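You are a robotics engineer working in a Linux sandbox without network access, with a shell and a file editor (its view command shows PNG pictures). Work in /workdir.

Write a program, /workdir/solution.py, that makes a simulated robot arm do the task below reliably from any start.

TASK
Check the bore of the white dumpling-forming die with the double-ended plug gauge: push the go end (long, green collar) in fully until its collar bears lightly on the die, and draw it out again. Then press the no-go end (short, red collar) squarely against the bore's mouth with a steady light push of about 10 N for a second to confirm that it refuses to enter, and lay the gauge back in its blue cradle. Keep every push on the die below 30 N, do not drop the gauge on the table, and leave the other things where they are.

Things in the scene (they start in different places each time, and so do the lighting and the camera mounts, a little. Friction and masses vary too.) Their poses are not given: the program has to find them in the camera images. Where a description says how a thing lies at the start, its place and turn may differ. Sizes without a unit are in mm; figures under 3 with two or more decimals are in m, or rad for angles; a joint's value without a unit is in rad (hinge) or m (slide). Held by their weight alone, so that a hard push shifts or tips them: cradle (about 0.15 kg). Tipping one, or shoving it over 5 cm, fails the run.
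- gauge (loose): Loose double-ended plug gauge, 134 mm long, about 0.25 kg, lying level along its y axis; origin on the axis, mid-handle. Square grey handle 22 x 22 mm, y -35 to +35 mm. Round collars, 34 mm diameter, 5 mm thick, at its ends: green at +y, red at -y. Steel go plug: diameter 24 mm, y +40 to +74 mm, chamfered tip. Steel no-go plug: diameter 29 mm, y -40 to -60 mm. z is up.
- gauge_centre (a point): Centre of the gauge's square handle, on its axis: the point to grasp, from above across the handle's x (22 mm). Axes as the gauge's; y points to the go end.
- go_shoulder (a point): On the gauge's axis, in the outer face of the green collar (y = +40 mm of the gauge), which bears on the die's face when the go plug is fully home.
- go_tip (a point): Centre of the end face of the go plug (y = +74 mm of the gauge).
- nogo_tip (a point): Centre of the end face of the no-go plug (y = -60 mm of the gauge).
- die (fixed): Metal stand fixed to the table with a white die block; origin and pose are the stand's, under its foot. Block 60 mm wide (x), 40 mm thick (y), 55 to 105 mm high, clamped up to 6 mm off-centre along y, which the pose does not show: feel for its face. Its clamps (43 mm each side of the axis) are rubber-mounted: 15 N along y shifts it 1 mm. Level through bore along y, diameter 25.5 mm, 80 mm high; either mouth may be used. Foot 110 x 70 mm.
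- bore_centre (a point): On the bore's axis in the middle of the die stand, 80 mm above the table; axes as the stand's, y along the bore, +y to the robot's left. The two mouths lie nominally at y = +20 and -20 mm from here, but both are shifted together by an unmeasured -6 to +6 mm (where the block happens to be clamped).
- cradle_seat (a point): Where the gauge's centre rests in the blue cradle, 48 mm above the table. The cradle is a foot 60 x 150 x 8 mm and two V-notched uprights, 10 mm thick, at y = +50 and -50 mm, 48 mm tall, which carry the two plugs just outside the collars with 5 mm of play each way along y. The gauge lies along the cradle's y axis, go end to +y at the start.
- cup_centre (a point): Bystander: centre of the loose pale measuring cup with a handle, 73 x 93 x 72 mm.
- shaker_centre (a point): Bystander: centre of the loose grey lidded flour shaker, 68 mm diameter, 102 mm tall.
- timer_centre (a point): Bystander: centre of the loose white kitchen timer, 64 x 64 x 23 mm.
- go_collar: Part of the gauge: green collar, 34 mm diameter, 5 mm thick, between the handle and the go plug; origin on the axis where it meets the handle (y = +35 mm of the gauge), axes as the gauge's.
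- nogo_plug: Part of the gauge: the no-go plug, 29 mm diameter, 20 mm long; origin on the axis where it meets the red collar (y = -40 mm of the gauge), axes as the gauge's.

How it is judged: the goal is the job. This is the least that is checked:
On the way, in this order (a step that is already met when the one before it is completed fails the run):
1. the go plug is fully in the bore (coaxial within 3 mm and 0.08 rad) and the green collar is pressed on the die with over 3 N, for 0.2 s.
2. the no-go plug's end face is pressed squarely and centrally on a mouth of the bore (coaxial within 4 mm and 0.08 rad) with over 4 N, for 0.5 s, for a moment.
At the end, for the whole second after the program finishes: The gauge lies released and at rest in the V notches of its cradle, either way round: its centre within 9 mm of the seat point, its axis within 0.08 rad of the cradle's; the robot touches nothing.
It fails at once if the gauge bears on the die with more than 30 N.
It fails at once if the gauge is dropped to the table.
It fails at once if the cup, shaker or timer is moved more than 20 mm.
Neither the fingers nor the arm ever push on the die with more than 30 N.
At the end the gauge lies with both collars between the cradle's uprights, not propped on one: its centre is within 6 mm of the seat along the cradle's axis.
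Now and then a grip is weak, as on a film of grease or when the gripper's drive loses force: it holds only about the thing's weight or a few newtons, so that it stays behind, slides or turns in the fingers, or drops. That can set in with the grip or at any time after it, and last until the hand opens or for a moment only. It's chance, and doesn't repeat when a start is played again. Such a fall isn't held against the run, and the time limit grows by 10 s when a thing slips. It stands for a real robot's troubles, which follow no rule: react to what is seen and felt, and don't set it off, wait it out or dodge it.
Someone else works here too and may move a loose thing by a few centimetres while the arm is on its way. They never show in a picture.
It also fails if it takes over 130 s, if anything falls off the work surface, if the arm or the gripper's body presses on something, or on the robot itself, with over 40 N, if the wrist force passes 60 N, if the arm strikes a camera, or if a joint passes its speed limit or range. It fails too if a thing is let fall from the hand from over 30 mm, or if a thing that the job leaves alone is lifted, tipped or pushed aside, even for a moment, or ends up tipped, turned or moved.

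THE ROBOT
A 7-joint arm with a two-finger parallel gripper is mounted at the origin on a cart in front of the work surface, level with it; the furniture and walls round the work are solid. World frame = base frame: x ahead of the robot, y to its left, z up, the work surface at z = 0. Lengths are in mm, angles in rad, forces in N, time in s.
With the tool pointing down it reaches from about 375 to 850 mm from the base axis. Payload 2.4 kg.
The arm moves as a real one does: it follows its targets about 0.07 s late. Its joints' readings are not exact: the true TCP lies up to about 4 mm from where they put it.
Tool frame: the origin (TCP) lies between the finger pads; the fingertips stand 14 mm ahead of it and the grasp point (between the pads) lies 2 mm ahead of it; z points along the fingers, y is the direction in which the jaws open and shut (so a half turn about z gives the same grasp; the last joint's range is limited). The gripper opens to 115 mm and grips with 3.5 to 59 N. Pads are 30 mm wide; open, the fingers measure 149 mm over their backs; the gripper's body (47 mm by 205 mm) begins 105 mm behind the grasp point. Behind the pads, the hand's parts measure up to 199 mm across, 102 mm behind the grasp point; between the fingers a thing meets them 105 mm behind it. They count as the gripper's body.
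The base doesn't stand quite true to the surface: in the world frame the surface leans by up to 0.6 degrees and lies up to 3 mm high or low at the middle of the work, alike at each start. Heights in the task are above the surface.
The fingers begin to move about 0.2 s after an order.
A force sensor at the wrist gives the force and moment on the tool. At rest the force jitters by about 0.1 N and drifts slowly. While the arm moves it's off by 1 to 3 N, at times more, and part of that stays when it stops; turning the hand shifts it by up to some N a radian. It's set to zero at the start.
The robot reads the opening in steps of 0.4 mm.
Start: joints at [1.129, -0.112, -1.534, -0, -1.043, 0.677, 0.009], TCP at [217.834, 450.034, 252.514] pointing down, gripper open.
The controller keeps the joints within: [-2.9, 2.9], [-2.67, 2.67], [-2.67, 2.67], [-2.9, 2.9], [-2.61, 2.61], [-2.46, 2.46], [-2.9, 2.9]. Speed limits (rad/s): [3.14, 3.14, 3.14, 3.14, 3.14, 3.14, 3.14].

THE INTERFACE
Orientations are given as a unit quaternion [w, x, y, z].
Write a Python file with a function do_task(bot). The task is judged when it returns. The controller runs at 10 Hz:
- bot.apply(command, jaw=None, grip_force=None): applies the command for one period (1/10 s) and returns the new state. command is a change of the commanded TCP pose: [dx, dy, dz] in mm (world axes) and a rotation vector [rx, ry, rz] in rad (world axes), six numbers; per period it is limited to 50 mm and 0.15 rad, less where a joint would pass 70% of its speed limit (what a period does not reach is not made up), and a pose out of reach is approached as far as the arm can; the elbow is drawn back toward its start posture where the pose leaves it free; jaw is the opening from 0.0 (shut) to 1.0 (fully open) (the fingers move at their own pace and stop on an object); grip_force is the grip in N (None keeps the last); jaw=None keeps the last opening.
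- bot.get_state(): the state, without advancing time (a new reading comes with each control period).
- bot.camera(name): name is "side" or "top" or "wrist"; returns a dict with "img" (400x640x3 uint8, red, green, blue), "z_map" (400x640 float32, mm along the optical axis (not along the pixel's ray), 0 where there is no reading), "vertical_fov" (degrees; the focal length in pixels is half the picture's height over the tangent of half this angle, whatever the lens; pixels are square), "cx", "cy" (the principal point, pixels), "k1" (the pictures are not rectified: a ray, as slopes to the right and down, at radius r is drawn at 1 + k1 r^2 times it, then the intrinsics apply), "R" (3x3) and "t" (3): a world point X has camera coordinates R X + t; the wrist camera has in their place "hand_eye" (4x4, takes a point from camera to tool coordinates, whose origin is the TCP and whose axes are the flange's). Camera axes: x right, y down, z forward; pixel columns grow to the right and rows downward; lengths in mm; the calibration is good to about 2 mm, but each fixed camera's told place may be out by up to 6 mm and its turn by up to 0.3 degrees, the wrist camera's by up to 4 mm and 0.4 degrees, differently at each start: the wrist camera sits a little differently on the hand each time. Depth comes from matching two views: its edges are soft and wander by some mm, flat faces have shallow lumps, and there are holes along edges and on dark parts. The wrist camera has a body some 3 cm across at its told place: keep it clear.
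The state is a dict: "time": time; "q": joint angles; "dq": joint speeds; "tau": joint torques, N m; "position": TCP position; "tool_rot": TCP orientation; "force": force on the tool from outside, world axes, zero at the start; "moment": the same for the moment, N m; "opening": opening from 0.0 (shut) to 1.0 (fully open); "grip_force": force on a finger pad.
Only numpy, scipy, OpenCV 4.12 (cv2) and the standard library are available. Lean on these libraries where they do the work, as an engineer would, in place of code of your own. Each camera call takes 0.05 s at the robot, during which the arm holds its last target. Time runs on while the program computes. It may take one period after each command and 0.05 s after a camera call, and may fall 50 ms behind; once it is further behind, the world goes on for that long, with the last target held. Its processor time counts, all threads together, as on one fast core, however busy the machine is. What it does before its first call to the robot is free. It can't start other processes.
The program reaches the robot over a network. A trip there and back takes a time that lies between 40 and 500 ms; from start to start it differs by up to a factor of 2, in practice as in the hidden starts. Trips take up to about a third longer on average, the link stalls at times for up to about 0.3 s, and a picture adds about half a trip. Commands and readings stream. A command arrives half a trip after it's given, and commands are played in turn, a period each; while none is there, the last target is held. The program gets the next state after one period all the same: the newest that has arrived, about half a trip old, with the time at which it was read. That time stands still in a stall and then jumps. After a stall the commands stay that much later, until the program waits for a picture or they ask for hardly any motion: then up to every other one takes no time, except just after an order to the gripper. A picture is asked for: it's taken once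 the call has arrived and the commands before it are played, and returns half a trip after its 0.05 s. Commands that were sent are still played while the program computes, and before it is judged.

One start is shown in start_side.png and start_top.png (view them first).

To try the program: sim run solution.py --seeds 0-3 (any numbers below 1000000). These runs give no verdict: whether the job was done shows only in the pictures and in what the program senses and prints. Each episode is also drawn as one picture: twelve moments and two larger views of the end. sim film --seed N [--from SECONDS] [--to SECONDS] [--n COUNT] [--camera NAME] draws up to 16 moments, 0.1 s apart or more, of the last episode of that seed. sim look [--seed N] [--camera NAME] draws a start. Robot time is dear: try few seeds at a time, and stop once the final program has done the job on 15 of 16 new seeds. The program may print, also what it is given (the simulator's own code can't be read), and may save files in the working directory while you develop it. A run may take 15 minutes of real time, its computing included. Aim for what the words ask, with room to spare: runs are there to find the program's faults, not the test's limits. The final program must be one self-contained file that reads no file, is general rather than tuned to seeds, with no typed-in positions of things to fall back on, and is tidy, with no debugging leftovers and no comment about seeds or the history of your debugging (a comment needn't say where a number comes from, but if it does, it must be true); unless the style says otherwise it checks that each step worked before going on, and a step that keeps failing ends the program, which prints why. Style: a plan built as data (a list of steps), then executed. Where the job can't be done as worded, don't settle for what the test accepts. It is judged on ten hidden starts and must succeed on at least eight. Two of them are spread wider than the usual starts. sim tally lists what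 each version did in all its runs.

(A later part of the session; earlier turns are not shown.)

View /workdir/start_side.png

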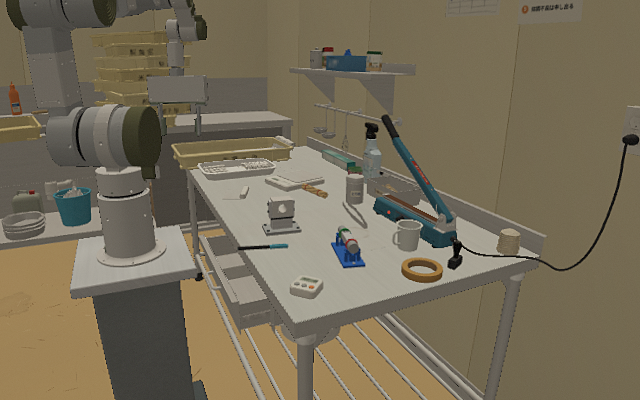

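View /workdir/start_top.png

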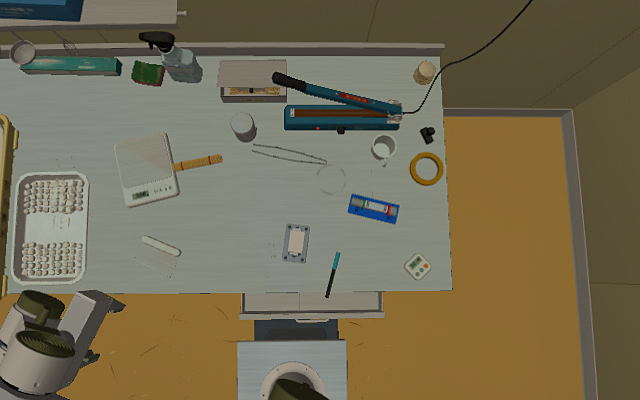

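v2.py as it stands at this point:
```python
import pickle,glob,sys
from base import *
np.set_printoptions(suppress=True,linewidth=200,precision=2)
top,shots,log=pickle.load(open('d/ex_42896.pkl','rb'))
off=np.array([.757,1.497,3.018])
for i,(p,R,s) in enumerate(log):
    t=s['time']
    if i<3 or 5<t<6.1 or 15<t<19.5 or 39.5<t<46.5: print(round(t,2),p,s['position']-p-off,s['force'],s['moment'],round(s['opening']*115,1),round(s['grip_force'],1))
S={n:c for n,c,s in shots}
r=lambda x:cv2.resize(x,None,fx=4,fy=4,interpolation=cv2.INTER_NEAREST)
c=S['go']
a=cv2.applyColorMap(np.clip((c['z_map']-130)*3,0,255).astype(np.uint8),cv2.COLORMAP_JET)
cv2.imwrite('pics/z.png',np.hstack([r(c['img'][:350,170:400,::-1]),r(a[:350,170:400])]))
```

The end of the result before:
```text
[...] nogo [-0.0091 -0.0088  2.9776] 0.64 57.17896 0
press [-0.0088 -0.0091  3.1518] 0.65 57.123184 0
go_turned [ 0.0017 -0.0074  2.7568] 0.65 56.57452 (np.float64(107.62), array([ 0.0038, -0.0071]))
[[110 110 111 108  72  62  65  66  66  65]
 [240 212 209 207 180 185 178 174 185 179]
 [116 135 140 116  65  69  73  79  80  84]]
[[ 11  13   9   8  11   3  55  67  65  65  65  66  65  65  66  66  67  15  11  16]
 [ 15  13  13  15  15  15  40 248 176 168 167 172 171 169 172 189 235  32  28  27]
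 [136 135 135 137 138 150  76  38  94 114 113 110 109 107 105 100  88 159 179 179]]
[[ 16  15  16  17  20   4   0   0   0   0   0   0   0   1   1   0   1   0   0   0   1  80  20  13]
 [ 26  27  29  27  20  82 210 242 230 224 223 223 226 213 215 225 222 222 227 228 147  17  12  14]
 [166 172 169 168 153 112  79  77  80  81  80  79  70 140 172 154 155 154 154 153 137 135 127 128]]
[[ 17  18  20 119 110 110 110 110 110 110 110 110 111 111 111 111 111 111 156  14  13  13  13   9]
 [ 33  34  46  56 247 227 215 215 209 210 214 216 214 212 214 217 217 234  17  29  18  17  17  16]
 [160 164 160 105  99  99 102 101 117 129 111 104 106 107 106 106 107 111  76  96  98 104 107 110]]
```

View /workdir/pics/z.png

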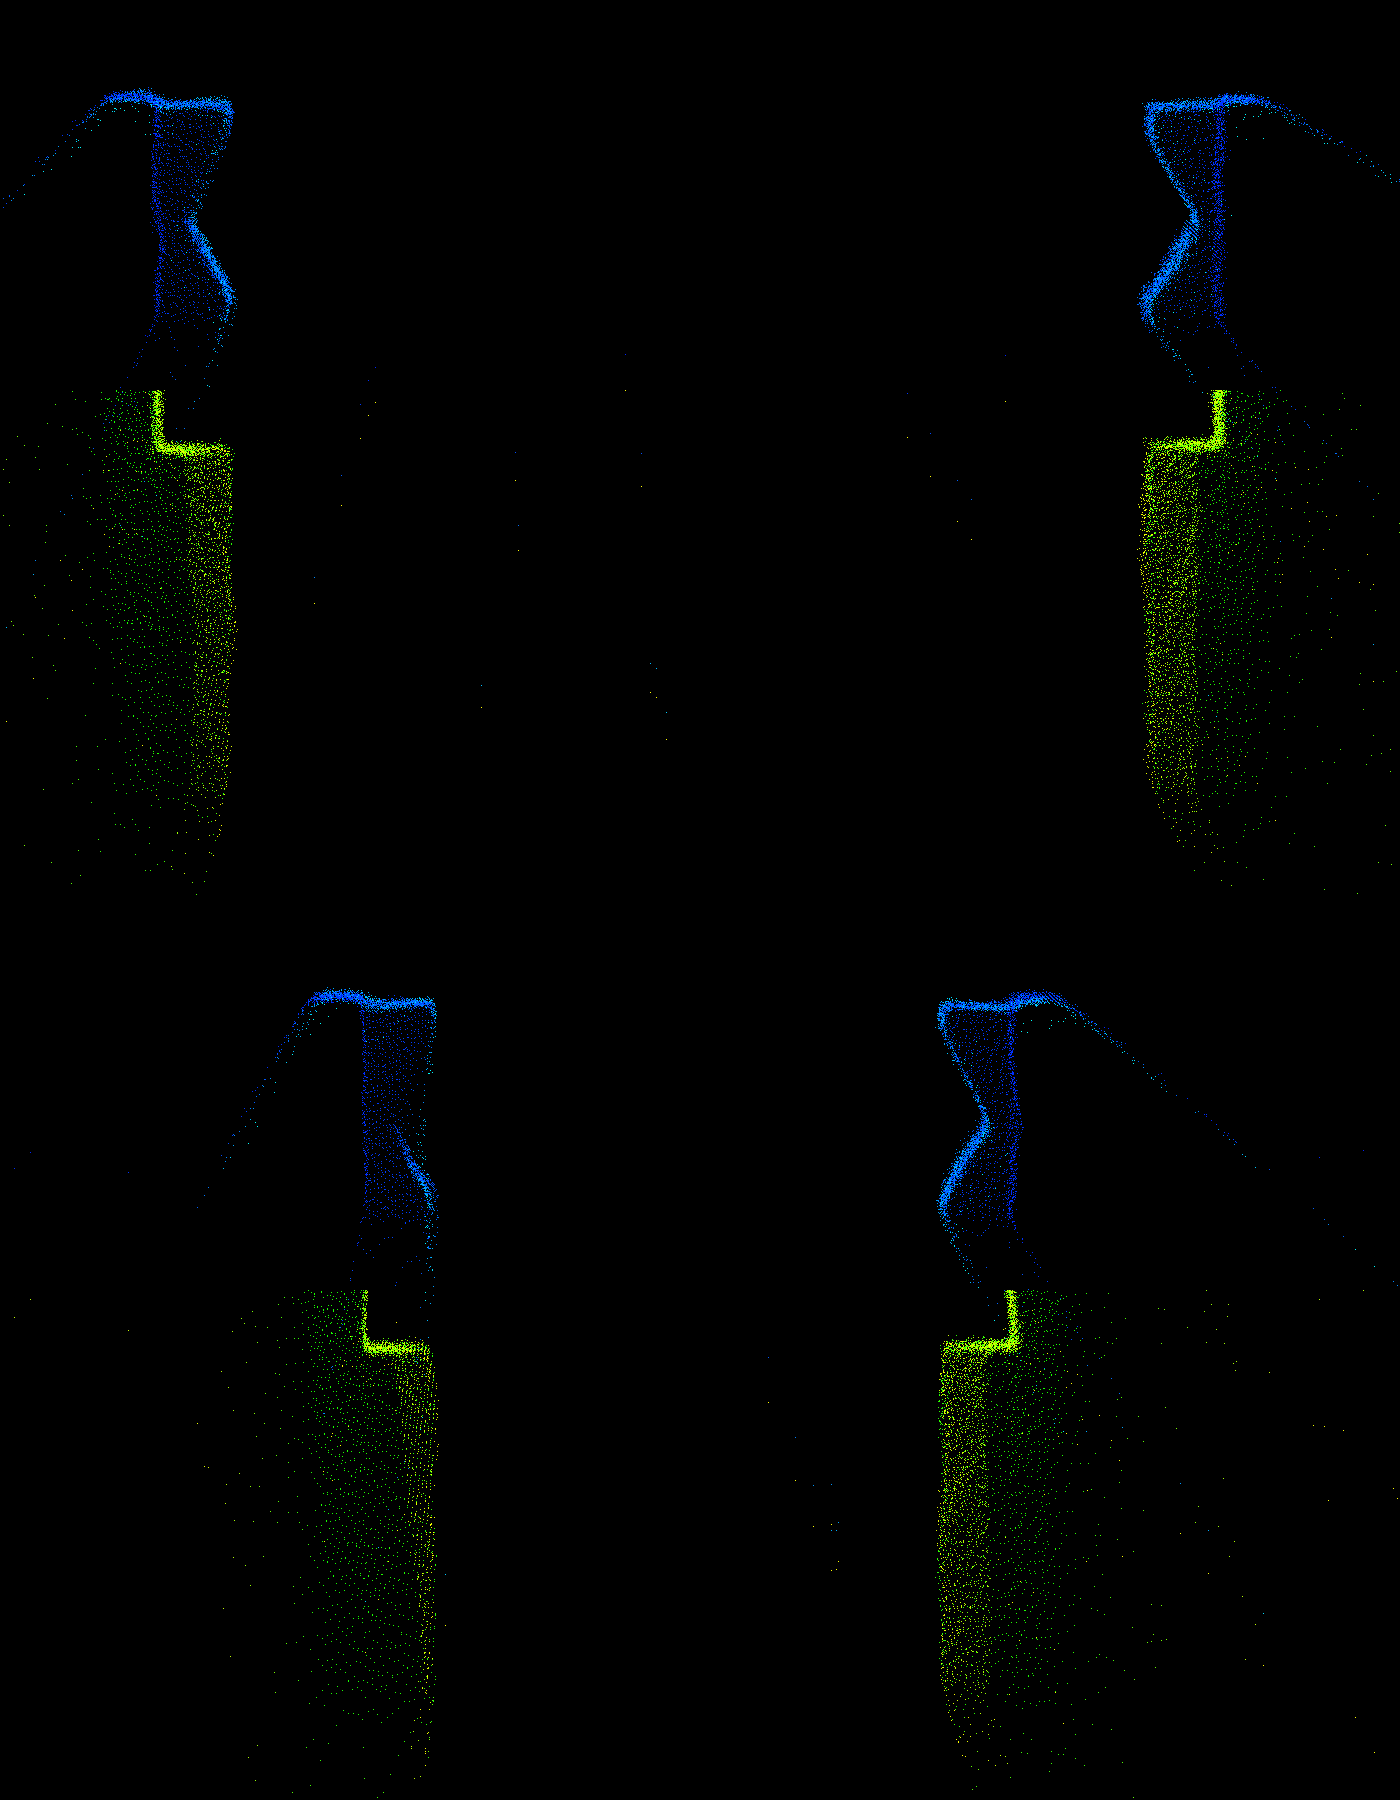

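```bash
cd /workdir; cat > solution.py <<'E'
"""Check a die's bore with a go / no-go plug gauge and lay the gauge back in its cradle.

The top camera finds things roughly. The wrist camera then measures the gauge and the
die in one picture, so that its own errors cancel, and the contacts are made by feel.
The job is the list PLAN at the end of the file. Units: mm, rad, N, s.
"""
from collections import namedtuple
from functools import cached_property, lru_cache

import cv2
import numpy as np
from scipy import ndimage
from scipy.optimize import least_squares
from scipy.spatial.transform import Rotation

UP = np.array([0.0, 0.0, 1.0])
PERIOD = 0.1

# Gauge, along its axis from the middle of the handle.
GO_TIP, SHOULDER, HANDLE_END, NOGO_TIP = 74.0, 40.0, 35.0, -60.0
GO_RADIUS, NOGO_RADIUS, COLLAR_RADIUS, HANDLE_HALF = 12.0, 14.5, 17.0, 11.0
BALANCE_POINT = 2.0
# Die block, from the middle of its bore; heights are above the table.
DIE_HALF_WIDTH, DIE_FACE, DIE_TOP, BORE_HEIGHT = 30.0, 20.0, 25.0, 80.0
# Cradle.
FOOT_SIZE, FOOT_HEIGHT, SEAT_HEIGHT = np.array([60.0, 150.0]), 8.0, 48.0
# Hand.
JAW_SPAN, PAD_HALF_WIDTH, FINGER_TIP, FINGER_THICKNESS = 115.0, 15.0, 14.0, 17.0
WRIST_TURN = 2.8
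# Boxes in the tool frame round the held gauge, the fingers, the body and the camera.
HAND_BOXES = np.array([[[-74, -17, -300], [62, 17, 17]],
                       [[-15, -28, -300], [15, 28, 14]],
                       [[-24, -103, -300], [24, 103, -100]],
                       [[-95, -40, -300], [0, 0, -160]]], float)

CARRY_HEIGHT = 145.0
OPEN_GAP, GRIP_FORCE = 56.0, 50.0
STANDOFF = 12.0                     # plug tip to die face before and after a check
GO_FORCE, NOGO_FORCE, JAM_FORCE = 8.0, 10.0, 9.0
MAX_LEAD = 4.0                      # target ahead of the hand; bounds the force on contact

Line = namedtuple("Line", "centre axis")
Step = namedtuple("Step", "name action recovery tries")


class StepFailed(Exception):
    """A step did not have the effect it should have had."""


# ---------------------------------------------------------------- geometry

def unit(v):
    return v / np.linalg.norm(v)


def frame(axis, up=UP):
    """Rotation matrix whose y is `axis` and whose z is nearest to `up`."""
    x = unit(np.cross(axis, up))
    return np.column_stack([x, axis, np.cross(x, axis)])


def local(points, line, up=UP):
    return (points - line.centre) @ frame(line.axis, up)


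def shifted(line, along=0.0, up=0.0):
    return Line(line.centre + along * line.axis + up * UP, line.axis)


def facing(line, direction):
    return Line(line.centre, line.axis if line.axis @ direction >= 0 else -line.axis)


def agree(a, b, distance, angle):
    return (np.linalg.norm(a.centre - b.centre) < distance
            and np.linalg.norm(a.axis - b.axis) < angle)


def rectangle(points):
    """Centre, direction of the long side and (short, long) size of points seen from above."""
    box = cv2.boxPoints(cv2.minAreaRect(points[:, :2].astype(np.float32))).astype(float)
    sides = sorted([box[1] - box[0], box[2] - box[1]], key=np.linalg.norm)
    return box.mean(0), unit(np.append(sides[1], 0.0)), np.linalg.norm(sides, axis=1)


def hand_pose(gauge, grip):
    """TCP position and rotation that put a gauge, held as `grip` (tool frame), at `gauge`."""
    rot = frame(gauge.axis) @ frame(grip.axis, -UP).T
    return gauge.centre - rot @ grip.centre, rot


def wrist_turn(pos, rot):
    """Angle from the arm's outward direction to the camera's side of the hand."""
    return np.angle(complex(-rot[0, 0], -rot[1, 0]) / complex(pos[0], pos[1]))


def yaw(angle):
    return Rotation.from_rotvec(angle * UP).as_matrix()


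def clearance(points, pos, rot):
    """Distance from the hand and its gauge to a point cloud, ignoring a few stray points."""
    q = ((points - pos) @ rot)[:, None]
    gaps = np.linalg.norm(q - np.clip(q, HAND_BOXES[:, 0], HAND_BOXES[:, 1]), axis=2).min(1)
    return np.partition(gaps, 8)[8] if len(gaps) > 8 else np.inf


# The go end points to the wrist camera's side of the hand, where all of it can be seen.
WORKING_GRIP = Line(np.array([BALANCE_POINT, 0.0, 0.0]), np.array([-1.0, 0.0, 0.0]))


# ---------------------------------------------------------------- vision

@lru_cache(maxsize=None)
def pixel_rays(shape, focal, cx, cy, k1):
    """The ray of each pixel in camera coordinates, with z = 1."""
    pixels = np.indices(shape, np.float32)[::-1].reshape(2, -1).T
    matrix = np.array([[focal, 0, cx], [0, focal, cy], [0, 0, 1]])
    slopes = cv2.undistortPoints(pixels[:, None].copy(), matrix, np.array([k1, 0, 0, 0]))
    return np.dstack([slopes.reshape(*shape, 2), np.ones(shape, np.float32)])


class View:
    """One colour and depth picture, placed in the world."""

    def __init__(self, shot, rot, eye):
        self.image, self.depth, self.rot, self.eye = shot["img"], shot["z_map"], rot, eye
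        self.focal = self.depth.shape[0] / 2 / np.tan(np.radians(shot["vertical_fov"]) / 2)
        self.principal, self.k1 = np.array([shot["cx"], shot["cy"]]), shot["k1"]
        self.rays = pixel_rays(self.depth.shape, self.focal, *self.principal, self.k1) @ rot.T
        self.cloud = eye + self.rays * self.depth[..., None]
        self.valid = self.depth > 0

    def project(self, points):
        q = (points - self.eye) @ self.rot
        s = q[..., :2] / q[..., 2:]
        return self.principal + self.focal * s * (1 + self.k1 * (s * s).sum(-1, keepdims=True))

    @cached_property
    def smooth(self):
        """Pixels away from depth edges and holes."""
        spread = cv2.morphologyEx(self.depth, cv2.MORPH_GRADIENT, np.ones((3, 3)))
        return self.valid & (spread < 0.025 * self.depth)

    @cached_property
    def colours(self):
        hue, sat, val = cv2.split(cv2.cvtColor(self.image, cv2.COLOR_RGB2HSV))
        vivid = (sat > 120) & (val > 25)
        return {"green": vivid & (hue > 52) & (hue < 85),
                "red": vivid & ((hue < 7) | (hue > 170)),
                "blue": vivid & (hue > 102) & (hue < 125)}

    @cached_property
    def table(self):
        """The table's normal and its distance from the origin."""
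        points = self.cloud[::4, ::4][self.valid[::4, ::4]]
        design, plane = np.column_stack([points[:, :2], np.ones(len(points))]), np.zeros(3)
        band = 18.0
        for _ in range(5):
            near = np.abs(points[:, 2] - design @ plane) < band
            if near.sum() < 200:
                raise StepFailed("the table is not in view")
            plane = np.linalg.lstsq(design[near], points[near, 2], rcond=None)[0]
            band = 3.5 * np.median(np.abs(points[near, 2] - design[near] @ plane))
        normal = unit(np.array([-plane[0], -plane[1], 1.0]))
        return normal, plane[2] * normal[2]

    @cached_property
    def height(self):
        """Height of each pixel above the table."""
        normal, offset = self.table
        return np.where(self.valid, self.cloud @ normal - offset, -np.inf)

    def level_line(self, xy, direction, height):
        """The line parallel to the table, `height` above it."""
        normal, offset = self.table
        z = (height + offset - normal[:2] @ xy) / normal[2]
        return Line(np.append(xy, z), unit(direction - normal * (normal @ direction)))

    def on_level(self, mask, height):
        """Where the rays of the masked pixels meet the plane `height` above the table."""
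        normal, offset = self.table
        rays = self.rays[mask]
        return self.eye + rays * ((height + offset - self.eye @ normal) / (rays @ normal))[:, None]


def blobs(mask, min_pixels, bridge=1):
    """The largest connected parts of a mask, joined across gaps narrower than `bridge`."""
    joined = cv2.morphologyEx(mask.astype(np.uint8), cv2.MORPH_CLOSE, np.ones((bridge, bridge)))
    labels = cv2.connectedComponents(joined)[1] * mask
    sizes = np.bincount(labels.ravel())[1:]
    return [labels == i + 1 for i in np.argsort(-sizes)[:25] if sizes[i] >= min_pixels]


def sample(image, pixels, order=1):
    return ndimage.map_coordinates(image, [pixels[..., 1], pixels[..., 0]], float, order,
                                   cval=np.nan)


def spot_dies(view):
    """Things as tall as the die, those most like it in outline first."""
    found = []
    for blob in blobs((view.height > 70) & (view.height < 400), 120, bridge=3):
        points = view.cloud[blob]
        if abs(np.percentile(view.height[blob], 75) - BORE_HEIGHT - DIE_TOP) > 12:
            continue
        variances, directions = np.linalg.eigh(np.cov(points[:, :2].T))
        misfit = np.linalg.norm(np.sqrt(12 * variances) - [2 * DIE_FACE, 80.0])
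        if misfit < 30:
            axis = np.append(directions[:, 0], 0.0)
            found.append((misfit, view.level_line(points[:, :2].mean(0), axis, BORE_HEIGHT)))
    return [line for _, line in sorted(found, key=lambda item: item[0])]


def spot_die_top(view, guess):
    """The bore's axis from the depth outline of the block's whole top face, or None."""
    near = ((np.linalg.norm(view.cloud[..., :2] - guess.centre[:2], axis=2) < 65)
            & (np.abs(view.height - BORE_HEIGHT - DIE_TOP) < 8) & view.smooth)
    if near.sum() < 1000:
        return None
    top = np.median(view.height[near])
    for face in blobs(near & (np.abs(view.height - top) < 1.5), 1000):
        xy, across, size = rectangle(view.on_level(face, top))
        if np.abs(size - [2 * DIE_FACE, 2 * DIE_HALF_WIDTH]).max() < 7:
            return facing(view.level_line(xy, np.cross(UP, across), top - DIE_TOP), guess.axis)
    return None


def fit_die(view, bore):
    """Refine the bore's axis: height from the top face's depth, place from its edges."""
    normal = view.table[0]
    q = local(view.cloud[view.smooth], bore, normal) - DIE_TOP * UP
    face = q[(np.abs(q) < [DIE_HALF_WIDTH - 4, DIE_FACE - 4, 4]).all(1)]
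    if len(face) < 500:
        raise StepFailed("the die's top is not where it was seen")
    bore = shifted(bore, up=np.median(face[:, 2]))

    outward = np.repeat([[1.0, 0, 0], [-1, 0, 0], [0, 1, 0], [0, -1, 0]], 30, axis=0)
    along = np.cross(UP, outward) * np.tile(np.linspace(-0.9, 0.9, 30), 4)[:, None]
    rim = (outward + along) * [DIE_HALF_WIDTH, DIE_FACE, 0] + DIE_TOP * UP
    # How far each rim point moves outward with a shift in x, in y, a turn, and a swelling.
    design = np.column_stack([outward[:, :2], np.cross(rim, outward)[:, 2], np.ones(len(rim))])
    for reach in (3.5, 1.5):
        steps = np.linspace(-reach, reach, 61)
        probes = rim[:, None] + outward[:, None] * steps[:, None]
        axes = frame(bore.axis, normal)
        pixels = view.project(bore.centre + probes @ axes.T)
        colour = np.stack([sample(view.image[..., c], pixels) for c in range(3)], -1)
        change = np.linalg.norm(colour - colour[:, :6].mean(1, keepdims=True), axis=2)
        contrast = change.max(1)
        seen = contrast > 20
        if seen.sum() < 40:
            raise StepFailed("the die's edges cannot be seen")
        edge = steps[(change > np.clip(contrast / 2, 15, 50)[:, None]).argmax(1)]
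        fit = least_squares(lambda x: design[seen] @ x - edge[seen], np.zeros(4),
                            loss="cauchy", f_scale=0.3)
        bore = Line(bore.centre + axes[:, :2] @ fit.x[:2], axes @ yaw(fit.x[2])[:, 1])
    if np.median(np.abs(fit.fun)) > 0.4 or abs(fit.x[3]) > 1.0:
        raise StepFailed("the die's edges do not fit its shape")
    return bore


def spot_gauge(view):
    """The gauge's axis from a green and a red patch spaced like its collars, or None."""
    def patches(colour):
        mask = view.colours[colour] & (view.height > -10) & (view.height < 260)
        for blob in blobs(mask, 4, bridge=3):
            area = blob.sum() * (np.median(view.depth[blob]) / view.focal) ** 2
            if 25 < area < 1100:
                yield np.median(view.cloud[blob], axis=0)

    def misfit(pair):
        return abs(np.linalg.norm(pair[0] - pair[1]) - SHOULDER - HANDLE_END)

    reds = list(patches("red"))
    pair = min(((g, r) for g in patches("green") for r in reds), key=misfit, default=None)
    if pair is None or misfit(pair) > 12:
        return None
    middle, axis = np.mean(pair, axis=0), unit(pair[0] - pair[1])
    return Line(middle - 0.75 * COLLAR_RADIUS * frame(axis, view.eye - middle)[:, 2], axis)


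def gauge_surface_error(q, roll):
    """Distance of points, in the gauge's frame, from its plugs and its square handle."""
    across = (q[:, 0] + 1j * q[:, 2]) * np.exp(1j * roll)
    return np.where(np.abs(q[:, 1]) < HANDLE_END + 2,
                    np.maximum(np.abs(across.real), np.abs(across.imag)) - HANDLE_HALF,
                    np.abs(across) - np.where(q[:, 1] > 0, GO_RADIUS, NOGO_RADIUS))


def collar_outline(view, gauge, colour, end):
    """Unhidden outline points of a collar (gauge frame), their outward directions in the
    picture, and how far the collar's colour reaches in each of those directions."""
    angles = np.linspace(0, 2 * np.pi, 96, endpoint=False)
    circle = np.column_stack([np.cos(angles), np.sin(angles)])
    rims = np.vstack([np.insert(COLLAR_RADIUS * circle, 1, end * y, axis=1)
                      for y in (HANDLE_END, SHOULDER)])
    world = gauge.centre + rims @ frame(gauge.axis).T
    pixels, directions = view.project(world), circle[::4]
    patch = np.argwhere(view.colours[colour])[:, ::-1]
    patch = patch[(patch @ directions.T < (pixels @ directions.T).max(0) + 8).all(1)]
    if len(patch) < 15:
        raise StepFailed(f"the {colour} collar cannot be seen")
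    outline = (pixels @ directions.T).argmax(0)
    depth = sample(view.depth, pixels[outline], order=0)
    seen = (depth == 0) | (depth > (world[outline] - view.eye) @ view.rot[:, 2] - 7)
    reach = (patch @ directions.T).max(0) + 0.25
    return rims[outline][seen], directions[seen], reach[seen]


def fit_gauge(view):
    """The gauge's axis from its surface in depth and its collars' outlines, or None."""
    gauge = spot_gauge(view)
    if gauge is None:
        return None
    cloud = view.cloud[view.smooth & ~view.colours["blue"]]
    cloud = cloud[np.linalg.norm(cloud - gauge.centre, axis=1) < 85]
    for band in (7.0, 3.0, 1.5):
        q, axes = local(cloud, gauge), frame(gauge.axis)
        q = q[(np.hypot(q[:, 0], q[:, 2]) < 14 + band) & (np.abs(q[:, 0]) < 8 + band)
              & (np.abs(np.abs(q[:, 1]) - (HANDLE_END + SHOULDER) / 2) > 7)
              & (q[:, 1] > NOGO_TIP + 3) & (q[:, 1] < GO_TIP - 5)]
        if len(q) < 100:
            return None
        q = q[::1 + len(q) // 600]
        rims, directions, reach = (np.concatenate(parts) for parts in zip(
            collar_outline(view, gauge, "green", 1), collar_outline(view, gauge, "red", -1)))
        pixel_size = np.linalg.norm(gauge.centre - view.eye) / view.focal

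        def swing(x):
            return Rotation.from_rotvec([x[3], 0, x[4]]).as_matrix()

        def errors(x):
            pixels = view.project(gauge.centre + (x[:3] + rims @ swing(x).T) @ axes.T)
            outline = ((pixels * directions).sum(1) - reach) * pixel_size
            return np.concatenate([gauge_surface_error((q - x[:3]) @ swing(x), x[5]),
                                   np.repeat(outline, 4)])

        handle = q[np.abs(q[:, 1]) < HANDLE_END]
        if len(handle) < 20:
            return None
        roll = min(np.arange(12) * np.pi / 24, key=lambda r: gauge_surface_error(handle, r).std())
        fit = least_squares(errors, [0, 0, 0, 0, 0, roll], x_scale=[1, 1, 1, 0.02, 0.02, 0.1],
                            loss="soft_l1", f_scale=0.3, ftol=1e-4, max_nfev=25)
        gauge = Line(gauge.centre + axes @ fit.x[:3], axes @ swing(fit.x)[:, 1])
    return gauge if np.median(np.abs(fit.fun)) < 0.8 else None


def cradle_foot(view):
    """Points on the top of the cradle's foot."""
    mask = view.colours["blue"] & (np.abs(view.height - FOOT_HEIGHT) < 4)
    parts = blobs(ndimage.binary_opening(mask, np.ones((2, 2))), 200, bridge=61)
    if not parts:
        raise StepFailed("the cradle cannot be seen")
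    return view.on_level(parts[0], FOOT_HEIGHT)


def fit_seat(view, direction):
    """The gauge's resting line in the cradle, and whether the whole foot was in view."""
    xy, axis, size = rectangle(cradle_foot(view))
    seat = facing(view.level_line(xy, axis, SEAT_HEIGHT), direction)
    return seat, np.abs(size - FOOT_SIZE).max() < 4.5


# ---------------------------------------------------------------- arm

class Arm:
    """Motion, touch and pictures. `pos` and `rot` are the commanded pose of the TCP."""

    def __init__(self, bot):
        self.bot = bot
        self.state = bot.get_state()
        self.pos, self.rot = self.measured()
        self.fresh = True
        self.camera_offset = np.zeros(3)

    def measured(self):
        return (np.array(self.state["position"]),
                Rotation.from_quat(np.roll(self.state["tool_rot"], -1)).as_matrix())

    @property
    def gap(self):
        return self.state["opening"] * JAW_SPAN

    def tick(self, pos, rot, **gripper):
        turn = Rotation.from_matrix(rot @ self.rot.T).as_rotvec()
        state = self.bot.apply(np.concatenate([pos - self.pos, turn]), **gripper)
        self.fresh = state["time"] > self.state["time"]
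        self.state, self.pos, self.rot = state, pos, rot

    def wait(self, seconds):
        for _ in range(round(seconds / PERIOD)):
            self.tick(self.pos, self.rot)

    def move(self, pos, rot=None, speed=300.0):
        """Move smoothly along a line, turning the way round that the last joint allows."""
        rot = self.rot if rot is None else rot
        start, start_rot = self.pos, self.rot
        turn = (wrist_turn(pos, rot) + np.arctan2(pos[1], pos[0])
                - wrist_turn(start, start_rot) - np.arctan2(start[1], start[0]))
        tilt = Rotation.from_matrix(start_rot.T @ yaw(-turn) @ rot).as_rotvec()
        seconds = max(np.linalg.norm(pos - start) / speed, abs(turn) / 1.3,
                      np.linalg.norm(tilt) / 0.5)
        for t in np.linspace(0, 1, int(1.5 * seconds / PERIOD) + 4)[1:]:
            s = t * t * (3 - 2 * t)
            self.tick(start + s * (pos - start),
                      yaw(s * turn) @ start_rot @ Rotation.from_rotvec(s * tilt).as_matrix())

    def travel(self, pos, rot, height=CARRY_HEIGHT):
        """Rise to `height`, then cross to above `pos`."""
        if self.pos[2] < height - 8:
            self.move(np.append(self.pos[:2], height), speed=160.0)
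        self.move(np.append(pos[:2], height), rot)

    def set_jaws(self, gap):
        """Drive the fingers and wait until they arrive or stop on something."""
        self.tick(self.pos, self.rot, jaw=gap / JAW_SPAN, grip_force=GRIP_FORCE)
        for _ in range(25):
            self.wait(PERIOD)
            if abs(self.gap - gap) < 2 or (gap == 0 and self.state["grip_force"] > 2):
                break
        self.wait(0.2)

    def tare(self):
        """The force reading at rest."""
        self.wait(0.5)
        readings = []
        while len(readings) < 4:
            self.wait(PERIOD)
            if self.fresh:
                readings.append(self.state["force"])
        return np.mean(readings, axis=0)

    def nudge(self, direction, step, zero):
        """Advance for one period, giving way to side forces; return the opposing force."""
        force = self.state["force"] - zero
        side = force - direction * (force @ direction)
        give = 0.015 * (side - np.clip(side, -2.0, 2.0)) * self.fresh
        self.tick(self.pos + step * direction + np.clip(give, -0.1, 0.1), self.rot)
        return (zero - self.state["force"]) @ direction

    def feed(self, direction, distance, speed, stop_force, zero):
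        """Advance by `distance`; return True if resistance ended the move early."""
        goal = self.pos @ direction + distance
        for _ in range(int(3 * distance / min(speed, 10.0) / PERIOD) + 20):
            left = goal - self.pos @ direction
            if left < 1e-6:
                return False
            lead = (self.pos - self.state["position"]) @ direction
            step = max(0.0, min(left, speed * PERIOD, MAX_LEAD - lead))
            if self.nudge(direction, step, zero) > stop_force:
                return True
        return True

    def press(self, direction, force, seconds, limit, zero):
        """Hold a steady push and return its mean; None if the hand passes the point `limit`."""
        steady, since = [], None
        push = (zero - self.state["force"]) @ direction
        for _ in range(100):
            step = np.clip(0.03 * (force - push), -0.5, 0.25) * self.fresh
            push = self.nudge(direction, step, zero)
            if (self.state["position"] - limit) @ direction > 0:
                return None
            if abs(push - force) > 1.5:
                steady = []
                continue
            since = since if steady else self.state["time"]
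            steady.append(push)
            if self.state["time"] - since >= seconds:
                return np.mean(steady)
        return None

    def look_from(self, camera):
        shot = self.bot.camera(camera)
        return View(shot, shot["R"].T, -shot["R"].T @ shot["t"])

    def look(self):
        """A wrist picture, taken at rest. The commanded pose is re-read from the arm too,
        because the controller drops what it cannot reach in a period."""
        self.wait(0.3)
        shot = self.bot.camera("wrist")
        self.wait(PERIOD)
        self.pos, self.rot = self.measured()
        mount = np.asarray(shot["hand_eye"])
        return View(shot, self.rot @ mount[:3, :3],
                    self.pos + self.rot @ (mount[:3, 3] + self.camera_offset))

    def calibrate_camera(self, view):
        """Correct the wrist camera's place by where it sees the open fingers."""
        q = (view.cloud[view.smooth] - self.pos) @ self.rot
        q = q[(np.abs(q[:, 0]) < 25) & (np.abs(q[:, 2] + 22) < 18)]
        sides = [sign * q[sign * q[:, 1] > 0, 1] for sign in (1, -1)]
        if min(map(len, sides)) < 100:
            raise StepFailed("the wrist camera does not see the fingers")
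        inner = [np.percentile(side, 4) for side in sides]
        self.camera_offset -= [np.percentile(q[:, 0], 10) + PAD_HALF_WIDTH,
                               (inner[0] - inner[1]) / 2, 0.0]


# ---------------------------------------------------------------- the job

class Job:
    """What is known about the scene, and the steps that act on it."""

    def __init__(self, bot):
        self.arm = Arm(bot)
        self.home = self.arm.pos, self.arm.rot
        self.die_candidates = []
        self.obstacles = None
        self.bore = None
        self.seat = None
        self.gauge = None           # where the gauge was last seen, None if it is lost
        self.grip = None            # the gauge in the tool frame, None if it is not held
        self.grip_weak = False

    def survey(self):
        view = self.arm.look_from("top")
        self.gauge = self.seat = spot_gauge(view) or spot_gauge(self.arm.look_from("side"))
        if self.gauge is None:
            raise StepFailed("the gauge cannot be seen")
        self.die_candidates = [facing(die, self.gauge.axis) for die in spot_dies(view)]
        if not self.die_candidates:
            raise StepFailed("the die cannot be seen")
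        points = view.cloud[(view.height > 35) & (view.height < 350)]
        self.obstacles = points[(np.abs(local(points, self.seat)[:, :2]) > [40, 90]).any(1)]

    def measure_die(self):
        for guess in self.die_candidates:
            self.arm.travel(*hand_pose(shifted(guess, -GO_TIP), WORKING_GRIP), CARRY_HEIGHT + 15)
            self.arm.calibrate_camera(self.arm.look())
            view = self.arm.look()
            bore = spot_die_top(view, guess)
            if bore is not None:
                self.bore = fit_die(view, bore)
                return
        raise StepFailed("nothing on the table has the die's shape")

    # ---- holding the gauge

    def look_at_grip(self):
        """Take a wrist picture and measure how the gauge sits in the fingers."""
        arm = self.arm
        view = arm.look()
        self.gauge = fit_gauge(view)
        if not 2 * HANDLE_HALF - 4 < arm.gap < 2 * COLLAR_RADIUS + 2:
            self.grip = None
            raise StepFailed("the gauge is not in the fingers")
        if self.gauge is None:
            raise StepFailed("the held gauge cannot be made out")
        self.grip = Line((self.gauge.centre - arm.pos) @ arm.rot, self.gauge.axis @ arm.rot)
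        self.grip_weak |= arm.state["grip_force"] < GRIP_FORCE / 2
        return view

    def grip_is_good(self):
        return (self.grip is not None and not self.grip_weak
                and agree(self.grip, WORKING_GRIP, 7.0, 0.12))

    def check_grip(self):
        view = self.look_at_grip()
        if not self.grip_is_good():
            raise StepFailed("the gauge has slipped in the fingers")
        return view

    def search_gauge(self):
        """Look for a lost gauge: under the hand, then from the fixed cameras."""
        arm = self.arm
        arm.travel(arm.pos, hand_pose(self.bore, WORKING_GRIP)[1], CARRY_HEIGHT + 60)
        gauge = spot_gauge(arm.look()) or spot_gauge(arm.look_from("top"))
        if gauge is None:
            arm.move(*self.home, speed=450.0)
            gauge = spot_gauge(arm.look_from("top")) or spot_gauge(arm.look_from("side"))
        if gauge is None:
            raise StepFailed("the gauge cannot be found")
        return gauge

    def grasp_pose(self, view):
        """Measure the free gauge and return the hand's pose for gripping its handle."""
        self.gauge = fit_gauge(view)
        if self.gauge is None:
            raise StepFailed("the gauge is not where it was seen")
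        normal, offset = view.table
        raised = max(0.0, FINGER_TIP + 6 - (self.gauge.centre @ normal - offset))
        pos, rot = hand_pose(shifted(self.gauge, up=raised), WORKING_GRIP)
        if abs(wrist_turn(pos, rot)) > WRIST_TURN and not agree(self.gauge, self.seat, 10, 0.2):
            rot = rot @ yaw(np.pi)
        return pos, rot

    def pick_up(self):
        """Pick the gauge up from wherever it lies."""
        arm = self.arm
        arm.tick(arm.pos, arm.rot, jaw=OPEN_GAP / JAW_SPAN)
        guess = self.gauge or self.search_gauge()
        pos, rot = hand_pose(Line(guess.centre, unit(guess.axis * [1, 1, 0])), WORKING_GRIP)
        arm.travel(pos, rot if abs(wrist_turn(pos, rot)) < WRIST_TURN else rot @ yaw(np.pi))
        view = arm.look()
        self.note_cradle(view)
        pos, rot = self.grasp_pose(view)
        if np.linalg.norm((pos - arm.pos)[:2]) > 15 or rot[:, 0] @ arm.rot[:, 0] < 0.95:
            arm.travel(pos, rot)
        arm.move(pos - 42 * rot[:, 2], rot, speed=160.0)

        before = self.gauge
        pos, rot = self.grasp_pose(arm.look())
        if not agree(self.gauge, before, 6.0, 0.1) or rot[:, 0] @ arm.rot[:, 0] < 0:
            raise StepFailed("the gauge has moved")
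        if agree(self.gauge, self.seat, 10.0, 0.2):
            arm.move(pos, rot, speed=80.0)
        else:
            arm.move(pos - 36 * rot[:, 2], rot)
            if arm.feed(rot[:, 2], 36.0, 15.0, 6.0, arm.tare()):
                arm.move(arm.measured()[0] - rot[:, 2])
        if np.linalg.norm(self.grasp_pose(arm.look())[0] - arm.pos) > 6:
            raise StepFailed("the handle is not between the fingers")

        arm.set_jaws(0.0)
        self.grip_weak = False
        self.leave_bore()
        arm.move(arm.pos + 22 * UP, speed=50.0)
        self.look_at_grip()

    def take_gauge(self):
        """End up with the gauge held well, setting it down for a fresh grip if need be."""
        if self.grip is None:
            self.pick_up()
        if not self.grip_is_good():
            self.lay_down()
            self.pick_up()
        if not self.grip_is_good():
            raise StepFailed("the gauge does not sit firmly and straight in the fingers")

    # ---- the cradle

    def note_cradle(self, view):
        """Update the cradle's place if all of its foot shows; say whether it does."""
        try:
            seat, whole = fit_seat(view, self.seat.axis)
        except StepFailed:
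            return False
        if whole:
            self.seat = seat
        return whole

    def find_cradle(self):
        """Measure the cradle from beside it, where the held gauge does not hide it."""
        for ahead, aside in ((60, 60), (100, 90), (100, -90)):
            pos, rot = hand_pose(self.seat, self.grip)
            self.arm.travel(pos + ahead * rot[:, 0] + aside * rot[:, 1], rot)
            if self.note_cradle(self.look_at_grip()):
                return
        raise StepFailed("the cradle cannot be found")

    def lay_down(self):
        """Lower the held gauge into the cradle's notches and let go."""
        arm = self.arm
        self.leave_bore()
        self.find_cradle()
        arm.travel(*hand_pose(self.seat, self.grip))
        arm.move(*hand_pose(shifted(self.seat, up=26), self.grip), speed=140.0)
        foot = local(cradle_foot(self.look_at_grip()), self.seat)
        if np.abs(np.abs(foot[:, :2]).max(0) - FOOT_SIZE / 2).max() > 4:
            raise StepFailed("the cradle has moved")
        arm.move(*hand_pose(shifted(self.seat, up=24), self.grip), speed=50.0)
        arm.move(*hand_pose(shifted(self.seat, up=4), self.grip), speed=40.0)
        if arm.feed(-UP, 4.0, 4.0, 2.5, arm.tare()):
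            arm.move(arm.measured()[0])
        arm.wait(0.2)
        arm.set_jaws(OPEN_GAP)
        self.grip, self.gauge = None, self.seat
        arm.move(arm.pos - 35 * arm.rot[:, 2], speed=100.0)

    def put_back(self):
        if self.grip is None:
            self.pick_up()
        self.lay_down()
        self.arm.travel(*hand_pose(shifted(self.seat, -30), WORKING_GRIP))
        view = self.arm.look()
        self.note_cradle(view)
        self.gauge = fit_gauge(view)
        if self.gauge is None or not agree(self.gauge, self.seat, 4.5, 0.04):
            raise StepFailed("the gauge is not seated in the cradle")

    # ---- the die

    def aim(self, tip, gap, grip=None):
        """Hand pose with the gauge on the bore's axis and the given tip `gap` off the face."""
        return hand_pose(shifted(self.bore, -tip - np.sign(tip) * (DIE_FACE + gap)),
                         grip or self.grip)

    def room(self, points, tip):
        """Clearance from things other than the die with the given tip at its mouth."""
        others = points[(np.abs(local(points, self.bore)[:, :2]) > [60, 40]).any(1)]
        return min(clearance(others, *self.aim(tip, gap, WORKING_GRIP))
                   for gap in (STANDOFF, SHOULDER - abs(tip)))

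    def line_up(self, tip):
        """Bring the given tip in front of a mouth that has room, turning only if need be."""
        arm = self.arm
        options = []
        for sign in (1, -1):
            self.bore = facing(self.bore, -sign * arm.rot[:, 0])
            options.append((min(self.room(self.obstacles, tip), 30.0), sign, self.bore.axis))
        for _, sign, axis in sorted(options, key=lambda option: option[:2], reverse=True):
            self.bore = facing(self.bore, axis)
            if tip == GO_TIP or sign < 0:
                arm.travel(*self.aim(GO_TIP, STANDOFF))
                view = self.check_grip()
                self.bore = fit_die(view, spot_die_top(view, self.bore) or self.bore)
            if tip != GO_TIP:
                arm.travel(*self.aim(tip, STANDOFF))
                view = self.check_grip()
            below = view.smooth & (view.height > 35) & (view.height < CARRY_HEIGHT - 38)
            if self.room(view.cloud[below], tip) > 5:
                arm.move(*self.aim(tip, STANDOFF), speed=120.0)
                return
        raise StepFailed("there is no room at either mouth of the bore")

    def leave_bore(self):
        """If the go plug was last seen in the bore, draw it out."""
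        if self.gauge is None:
            return
        bore = facing(self.bore, self.gauge.axis)
        x, y, z = local(shifted(self.gauge, GO_TIP).centre, bore)
        if np.hypot(x, z) < GO_RADIUS and abs(y) < DIE_FACE + 3:
            self.draw_out(-bore.axis, y + DIE_FACE + STANDOFF, self.arm.tare())
            self.look_at_grip()

    def draw_out(self, direction, distance, zero):
        if self.arm.feed(direction, distance, 15.0, 2 * JAM_FORCE, zero):
            self.look_at_grip()
            raise StepFailed("the go plug sticks in the bore")

    def check_go(self):
        arm = self.arm
        self.line_up(GO_TIP)
        self.bore = fit_die(self.check_grip(), self.bore)
        inward, depth, grip = self.bore.axis, GO_TIP - SHOULDER, self.grip
        start, home = self.aim(GO_TIP, STANDOFF)[0], self.aim(GO_TIP, -depth)[0]
        arm.move(*self.aim(GO_TIP, 2.0), speed=30.0)
        zero = arm.tare()

        jammed = (arm.feed(inward, 6.0, 4.0, JAM_FORCE, zero)
                  or arm.feed(inward, depth - 4.0, 10.0, JAM_FORCE, zero))
        push = None if jammed else arm.press(inward, GO_FORCE, 0.6, home + 3.5 * inward, zero)
        short = (home - arm.state["position"]) @ inward
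        self.grip_weak |= push is None and not jammed

        self.draw_out(-inward, (arm.pos - start) @ inward, zero)
        self.look_at_grip()
        self.leave_bore()
        if jammed or short > 1.0:
            raise StepFailed(f"the go plug stopped {short:.1f} mm short of home")
        if push is None:
            raise StepFailed("the collar could not be held against the die")
        print(f"go end: fully in, collar pressed with {push:.1f} N")

    def check_nogo(self):
        arm = self.arm
        self.line_up(NOGO_TIP)
        self.check_grip()
        inward = -self.bore.axis
        start, touch = self.aim(NOGO_TIP, STANDOFF)[0], self.aim(NOGO_TIP, 0.0)[0]
        arm.move(*self.aim(NOGO_TIP, 2.5), speed=30.0)
        zero = arm.tare()

        grip = self.grip
        arm.feed(inward, 3.0, 4.0, 3.0, zero)
        push = arm.press(inward, NOGO_FORCE, 1.3, touch + 4.5 * inward, zero)
        self.grip_weak |= push is None
        arm.move(start, speed=40.0)
        self.look_at_grip()
        if not agree(self.grip, grip, 2.0, 0.03):
            raise StepFailed("the gauge slipped in the fingers during the push")
        if push is None:
            raise StepFailed("the no-go plug met no steady resistance at the mouth")
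        print(f"no-go end: refused to enter at {push:.1f} N")


PLAN = [
    Step("survey the table", Job.survey, None, 3),
    Step("measure the die", Job.measure_die, None, 3),
    Step("take the gauge", Job.take_gauge, None, 5),
    Step("check with the go end", Job.check_go, Job.take_gauge, 5),
    Step("check with the no-go end", Job.check_nogo, Job.take_gauge, 5),
    Step("put the gauge back", Job.put_back, None, 5),
]


def do_task(bot):
    job = Job(bot)
    for step in PLAN:
        for attempt in range(1, step.tries + 1):
            try:
                if attempt > 1 and step.recovery:
                    step.recovery(job)
                step.action(job)
                break
            except StepFailed as reason:
                print(f"{step.name}, try {attempt}: {reason}")
        else:
            print(f"stopped: could not {step.name}")
            return
    print("done: the bore passes and the gauge is back in its cradle")
E
cat > off.py <<'E'
import pickle,glob,time
from solution import *
np.set_printoptions(suppress=True,linewidth=200,precision=3)
for f in sorted(glob.glob('d/cap_*.pkl')):
    d=pickle.load(open(f,'rb')); s=d['top']; t=time.time(); v=View(s,s['R'].T,-s['R'].T@s['t'])
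    s=d['side']
    print(f,spot_gauge(v),spot_gauge(View(s,s['R'].T,-s['R'].T@s['t'])),'\n    ',spot_dies(v),time.time()-t)
    for blob in blobs((v.height > 70) & (v.height < 400), 120, bridge=3):
        if abs(np.percentile(v.height[blob], 75)-105)<12: print('      ',np.sqrt(12*np.linalg.eigvalsh(np.cov(v.cloud[blob][:,:2].T))),end='')
    print()
top,shots,log=pickle.load(open('d/ex_42896.pkl','rb'))
g=Line(np.array([537,24,80.]),unit(np.array([.147,.989,0])));b=None
for n,c,s in shots:
    R=Rotation.from_quat(np.roll(s['tool_rot'],-1)).as_matrix();p=s['position'];M=c['hand_eye']
    t=time.process_time();v=View(c,R@M[:3,:3],p+R@M[:3,3]); G=fit_gauge(v);t=time.process_time()-t
    print(n,G and (G.centre,G.axis,(G.centre-p)@R,G.axis@R,spot_gauge(v).centre-G.centre),t)
    if n in('die_hi','die_lo','cr_lo'):
        a=Arm.__new__(Arm);a.pos=p;a.rot=R;a.camera_offset=np.zeros(3);a.calibrate_camera(v);print('  cal',a.camera_offset)
    if n[:3]=='die' or n[:2]=='go':
        b0=spot_die_top(v,g); b=fit_die(v,b0 or b); print('  die',b0,b)
    if n[:2] in('cr','pr','he') and n!='press': print('  seat',fit_seat(v,g.axis),rectangle(cradle_foot(v))[2])
E
python3 off.py
```

```text
d/cap_36331.pkl Line(centre=array([ 533.192, -178.977,   50.45 ]), axis=array([ 0.41 ,  0.912, -0.028])) Line(centre=array([ 533.799, -161.986,   41.023]), axis=array([ 0.236,  0.961, -0.147])) 
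     [Line(centre=array([482.309, 165.862,  82.81 ]), axis=array([-0.259, -0.966,  0.007])), Line(centre=array([753.739, 145.477,  81.828]), axis=array([ 0.172, -0.985,  0.005]))] 0.1710047721862793
       [41.377 72.01 ]       [48.666 60.295]
d/cap_42143.pkl Line(centre=array([586.626, 201.815,  34.871]), axis=array([0.21 , 0.977, 0.024])) None 
     [Line(centre=array([ 560.852, -226.175,   76.485]), axis=array([-0.165, -0.986,  0.007])), Line(centre=array([770.048, 167.9  ,  72.621]), axis=array([ 0.574, -0.819,  0.   ]))] 0.058367252349853516
       [51.841 63.538]       [35.814 74.081]
d/cap_42896.pkl Line(centre=array([ 522.875, -276.07 ,   44.951]), axis=array([-0.129,  0.991, -0.029])) Line(centre=array([ 514.327, -275.214,   45.443]), axis=array([-0.198,  0.98 , -0.03 ])) 
     [Line(centre=array([536.72 ,  24.682,  84.039]), axis=array([-0.164, -0.986,  0.008])), Line(centre=array([779.126, 178.316,  81.512]), axis=array([-0.015, -1.   ,  0.007]))] 0.05845808982849121
       [55.539 61.241]       [38.925 72.114]
d/cap_45123.pkl Line(centre=array([592.664,  -7.183,  39.472]), axis=array([ 0.381,  0.92 , -0.093])) Line(centre=array([592.035,   6.19 ,  46.818]), axis=array([ 0.43 ,  0.902, -0.035])) 
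     [Line(centre=array([ 459.085, -301.123,   79.311]), axis=array([-0.13 , -0.991,  0.009])), Line(centre=array([761.487, 138.916,  74.116]), axis=array([ 0.376, -0.926,  0.005]))] 0.05697154998779297
       [56.869 64.614]       [42.014 74.522]
d/cap_46571.pkl Line(centre=array([ 449.685, -330.833,   48.009]), axis=array([ 0.327,  0.942, -0.079])) Line(centre=array([ 448.618, -319.246,   40.815]), axis=array([ 0.247,  0.969, -0.031])) 
     [Line(centre=array([580.273,  -2.886,  79.764]), axis=array([ 0.089, -0.996,  0.011])), Line(centre=array([756.587, 159.669,  76.538]), axis=array([ 0.383, -0.924,  0.008]))] 0.05009770393371582
       [57.676 61.594]       [36.133 70.595]
d/cap_48029.pkl Line(centre=array([543.513, 201.415,  34.711]), axis=array([ 0.073,  0.995, -0.067])) None 
     [Line(centre=array([ 484.171, -321.264,   75.305]), axis=array([ 0.195, -0.981,  0.003])), Line(centre=array([736.668, 154.083,  71.33 ]), axis=array([ 0.228, -0.974,  0.002]))] 0.05610394477844238
       [55.871 60.886]       [41.768 71.77 ]
d/cap_70958.pkl Line(centre=array([ 495.723, -252.12 ,   46.732]), axis=array([-0.249,  0.968, -0.02 ])) Line(centre=array([ 496.027, -244.483,   51.244]), axis=array([-0.224,  0.975, -0.008])) 
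     [Line(centre=array([453.446, 169.234,  80.013]), axis=array([-0.21 , -0.978,  0.009])), Line(centre=array([756.472, 177.825,  79.42 ]), axis=array([-0.775,  0.632, -0.004]))] 0.050018310546875
       [42.35  72.068]       [51.816 61.862]
d/cap_75746.pkl Line(centre=array([538.667,  34.967,  41.979]), axis=array([ 0.099,  0.995, -0.014])) Line(centre=array([546.994,  37.452,  54.769]), axis=array([ 0.114,  0.993, -0.041])) 
     [Line(centre=array([ 648.204, -217.753,   81.148]), axis=array([-0.09 , -0.996,  0.012])), Line(centre=array([788.788, 146.725,  76.47 ]), axis=array([ 0.503, -0.864,  0.008]))] 0.05181527137756348
       [52.045 61.288]       [37.819 76.391]
die_hi None 0.07143019000000006
  cal [-2.467  1.633  0.   ]
  die Line(centre=array([536.831,  25.65 ,  83.188]), axis=array([ 0.226,  0.974, -0.011])) Line(centre=array([536.316,  23.609,  83.362]), axis=array([ 0.237,  0.972, -0.011]))
die_lo None 0.06373685999999967
  cal [-2.281  1.581  0.   ]
  die Line(centre=array([536.174,  24.088,  82.945]), axis=array([ 0.24 ,  0.971, -0.011])) Line(centre=array([536.099,  23.552,  83.055]), axis=array([ 0.235,  0.972, -0.011]))
die_lo2 None 0.06432505000000033
  die Line(centre=array([538.036,  25.505,  83.166]), axis=array([ 0.241,  0.971, -0.011])) Line(centre=array([537.21 ,  23.595,  83.409]), axis=array([ 0.237,  0.971, -0.011]))
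cr_hi (array([ 519.358, -280.683,   53.68 ]), array([-0.183,  0.983, -0.014]), array([  8.588,   1.796, 117.267]), array([-0.999,  0.034,  0.022]), array([ 0.416,  0.716, -0.128])) 0.1885602099999999
  seat (Line(centre=array([ 518.875, -279.101,   53.532]), axis=array([-0.186,  0.983, -0.009])), np.True_) [ 59.423 148.382]
cr_lo (array([ 519.238, -280.164,   53.173]), array([-0.186,  0.982, -0.009]), array([ 7.582,  1.58 , 46.772]), array([-0.999,  0.038,  0.018]), array([ 0.041,  1.116, -0.09 ])) 0.10716599999999987
  cal [-2.228  1.911  0.   ]
  seat (Line(centre=array([ 518.619, -278.256,   53.068]), axis=array([-0.182,  0.983, -0.008])), np.True_) [ 59.385 148.486]
pre (array([ 519.854, -280.142,   53.562]), array([-0.188,  0.982, -0.013]), array([ 0.975,  1.462, -2.676]), array([-0.999,  0.039,  0.021]), array([ 0.062,  0.941, -0.066])) 0.19396441000000042
  seat (Line(centre=array([ 519.33 , -278.561,   53.307]), axis=array([-0.185,  0.983, -0.008])), np.True_) [ 59.088 148.671]
grasp (array([ 522.716, -279.778,   53.621]), array([-0.171,  0.985, -0.011]), array([ 1.03 , -1.45 , -2.779]), array([-1.   ,  0.022,  0.019]), array([-2.622,  0.579,  0.843])) 0.12955097999999987
held (array([ 522.694, -279.572,  153.836]), array([-0.172,  0.985, -0.015]), array([ 1.004, -1.435, -2.873]), array([-0.999,  0.023,  0.023]), array([-2.269,  0.517,  0.741])) 0.06636923999999977
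  seat (Line(centre=array([ 533.892, -250.746,   53.315]), axis=array([-0.274,  0.962, -0.008])), np.False_) [ 31.378 101.382]
over (array([539.042,  24.13 , 160.821]), array([ 0.127,  0.992, -0.013]), array([ 1.056, -1.506, -2.843]), array([-1.   ,  0.021,  0.022]), array([-2.376,  1.31 ,  0.836])) 0.0665000899999999
go (array([522.51 , -86.709,  85.86 ]), array([ 0.125,  0.992, -0.016]), array([ 1.018, -1.479, -2.841]), array([-0.999,  0.022,  0.024]), array([-2.006,  1.329,  0.897])) 0.06046140999999983
  die Line(centre=array([536.455,  22.952,  82.937]), axis=array([ 0.22 ,  0.975, -0.01 ])) Line(centre=array([536.296,  23.425,  83.032]), axis=array([ 0.236,  0.972, -0.01 ]))
nogo (array([553.689, 122.927,  85.834]), array([ 0.126,  0.992, -0.015]), array([ 1.097, -1.369, -2.845]), array([-0.999,  0.022,  0.024]), array([-2.165,  1.444,  0.848])) 0.2245872800000006
press (array([550.888, 103.527,  86.057]), array([ 0.127,  0.992, -0.011]), array([ 1.075, -1.381, -2.819]), array([-1.   ,  0.021,  0.023]), array([-2.366,  1.334,  0.687])) 0.13094470999999963
go_turned (array([552.819, 137.802,  85.846]), array([-0.124, -0.992, -0.015]), array([ 1.07 , -1.532, -2.855]), array([-0.999,  0.023,  0.023]), array([ 2.057, -1.368,  1.008])) 0.06223183999999993
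  die Line(centre=array([535.75 ,  29.616,  82.479]), axis=array([ 0.205,  0.979, -0.007])) Line(centre=array([535.86 ,  28.648,  82.593]), axis=array([ 0.236,  0.972, -0.007]))
```

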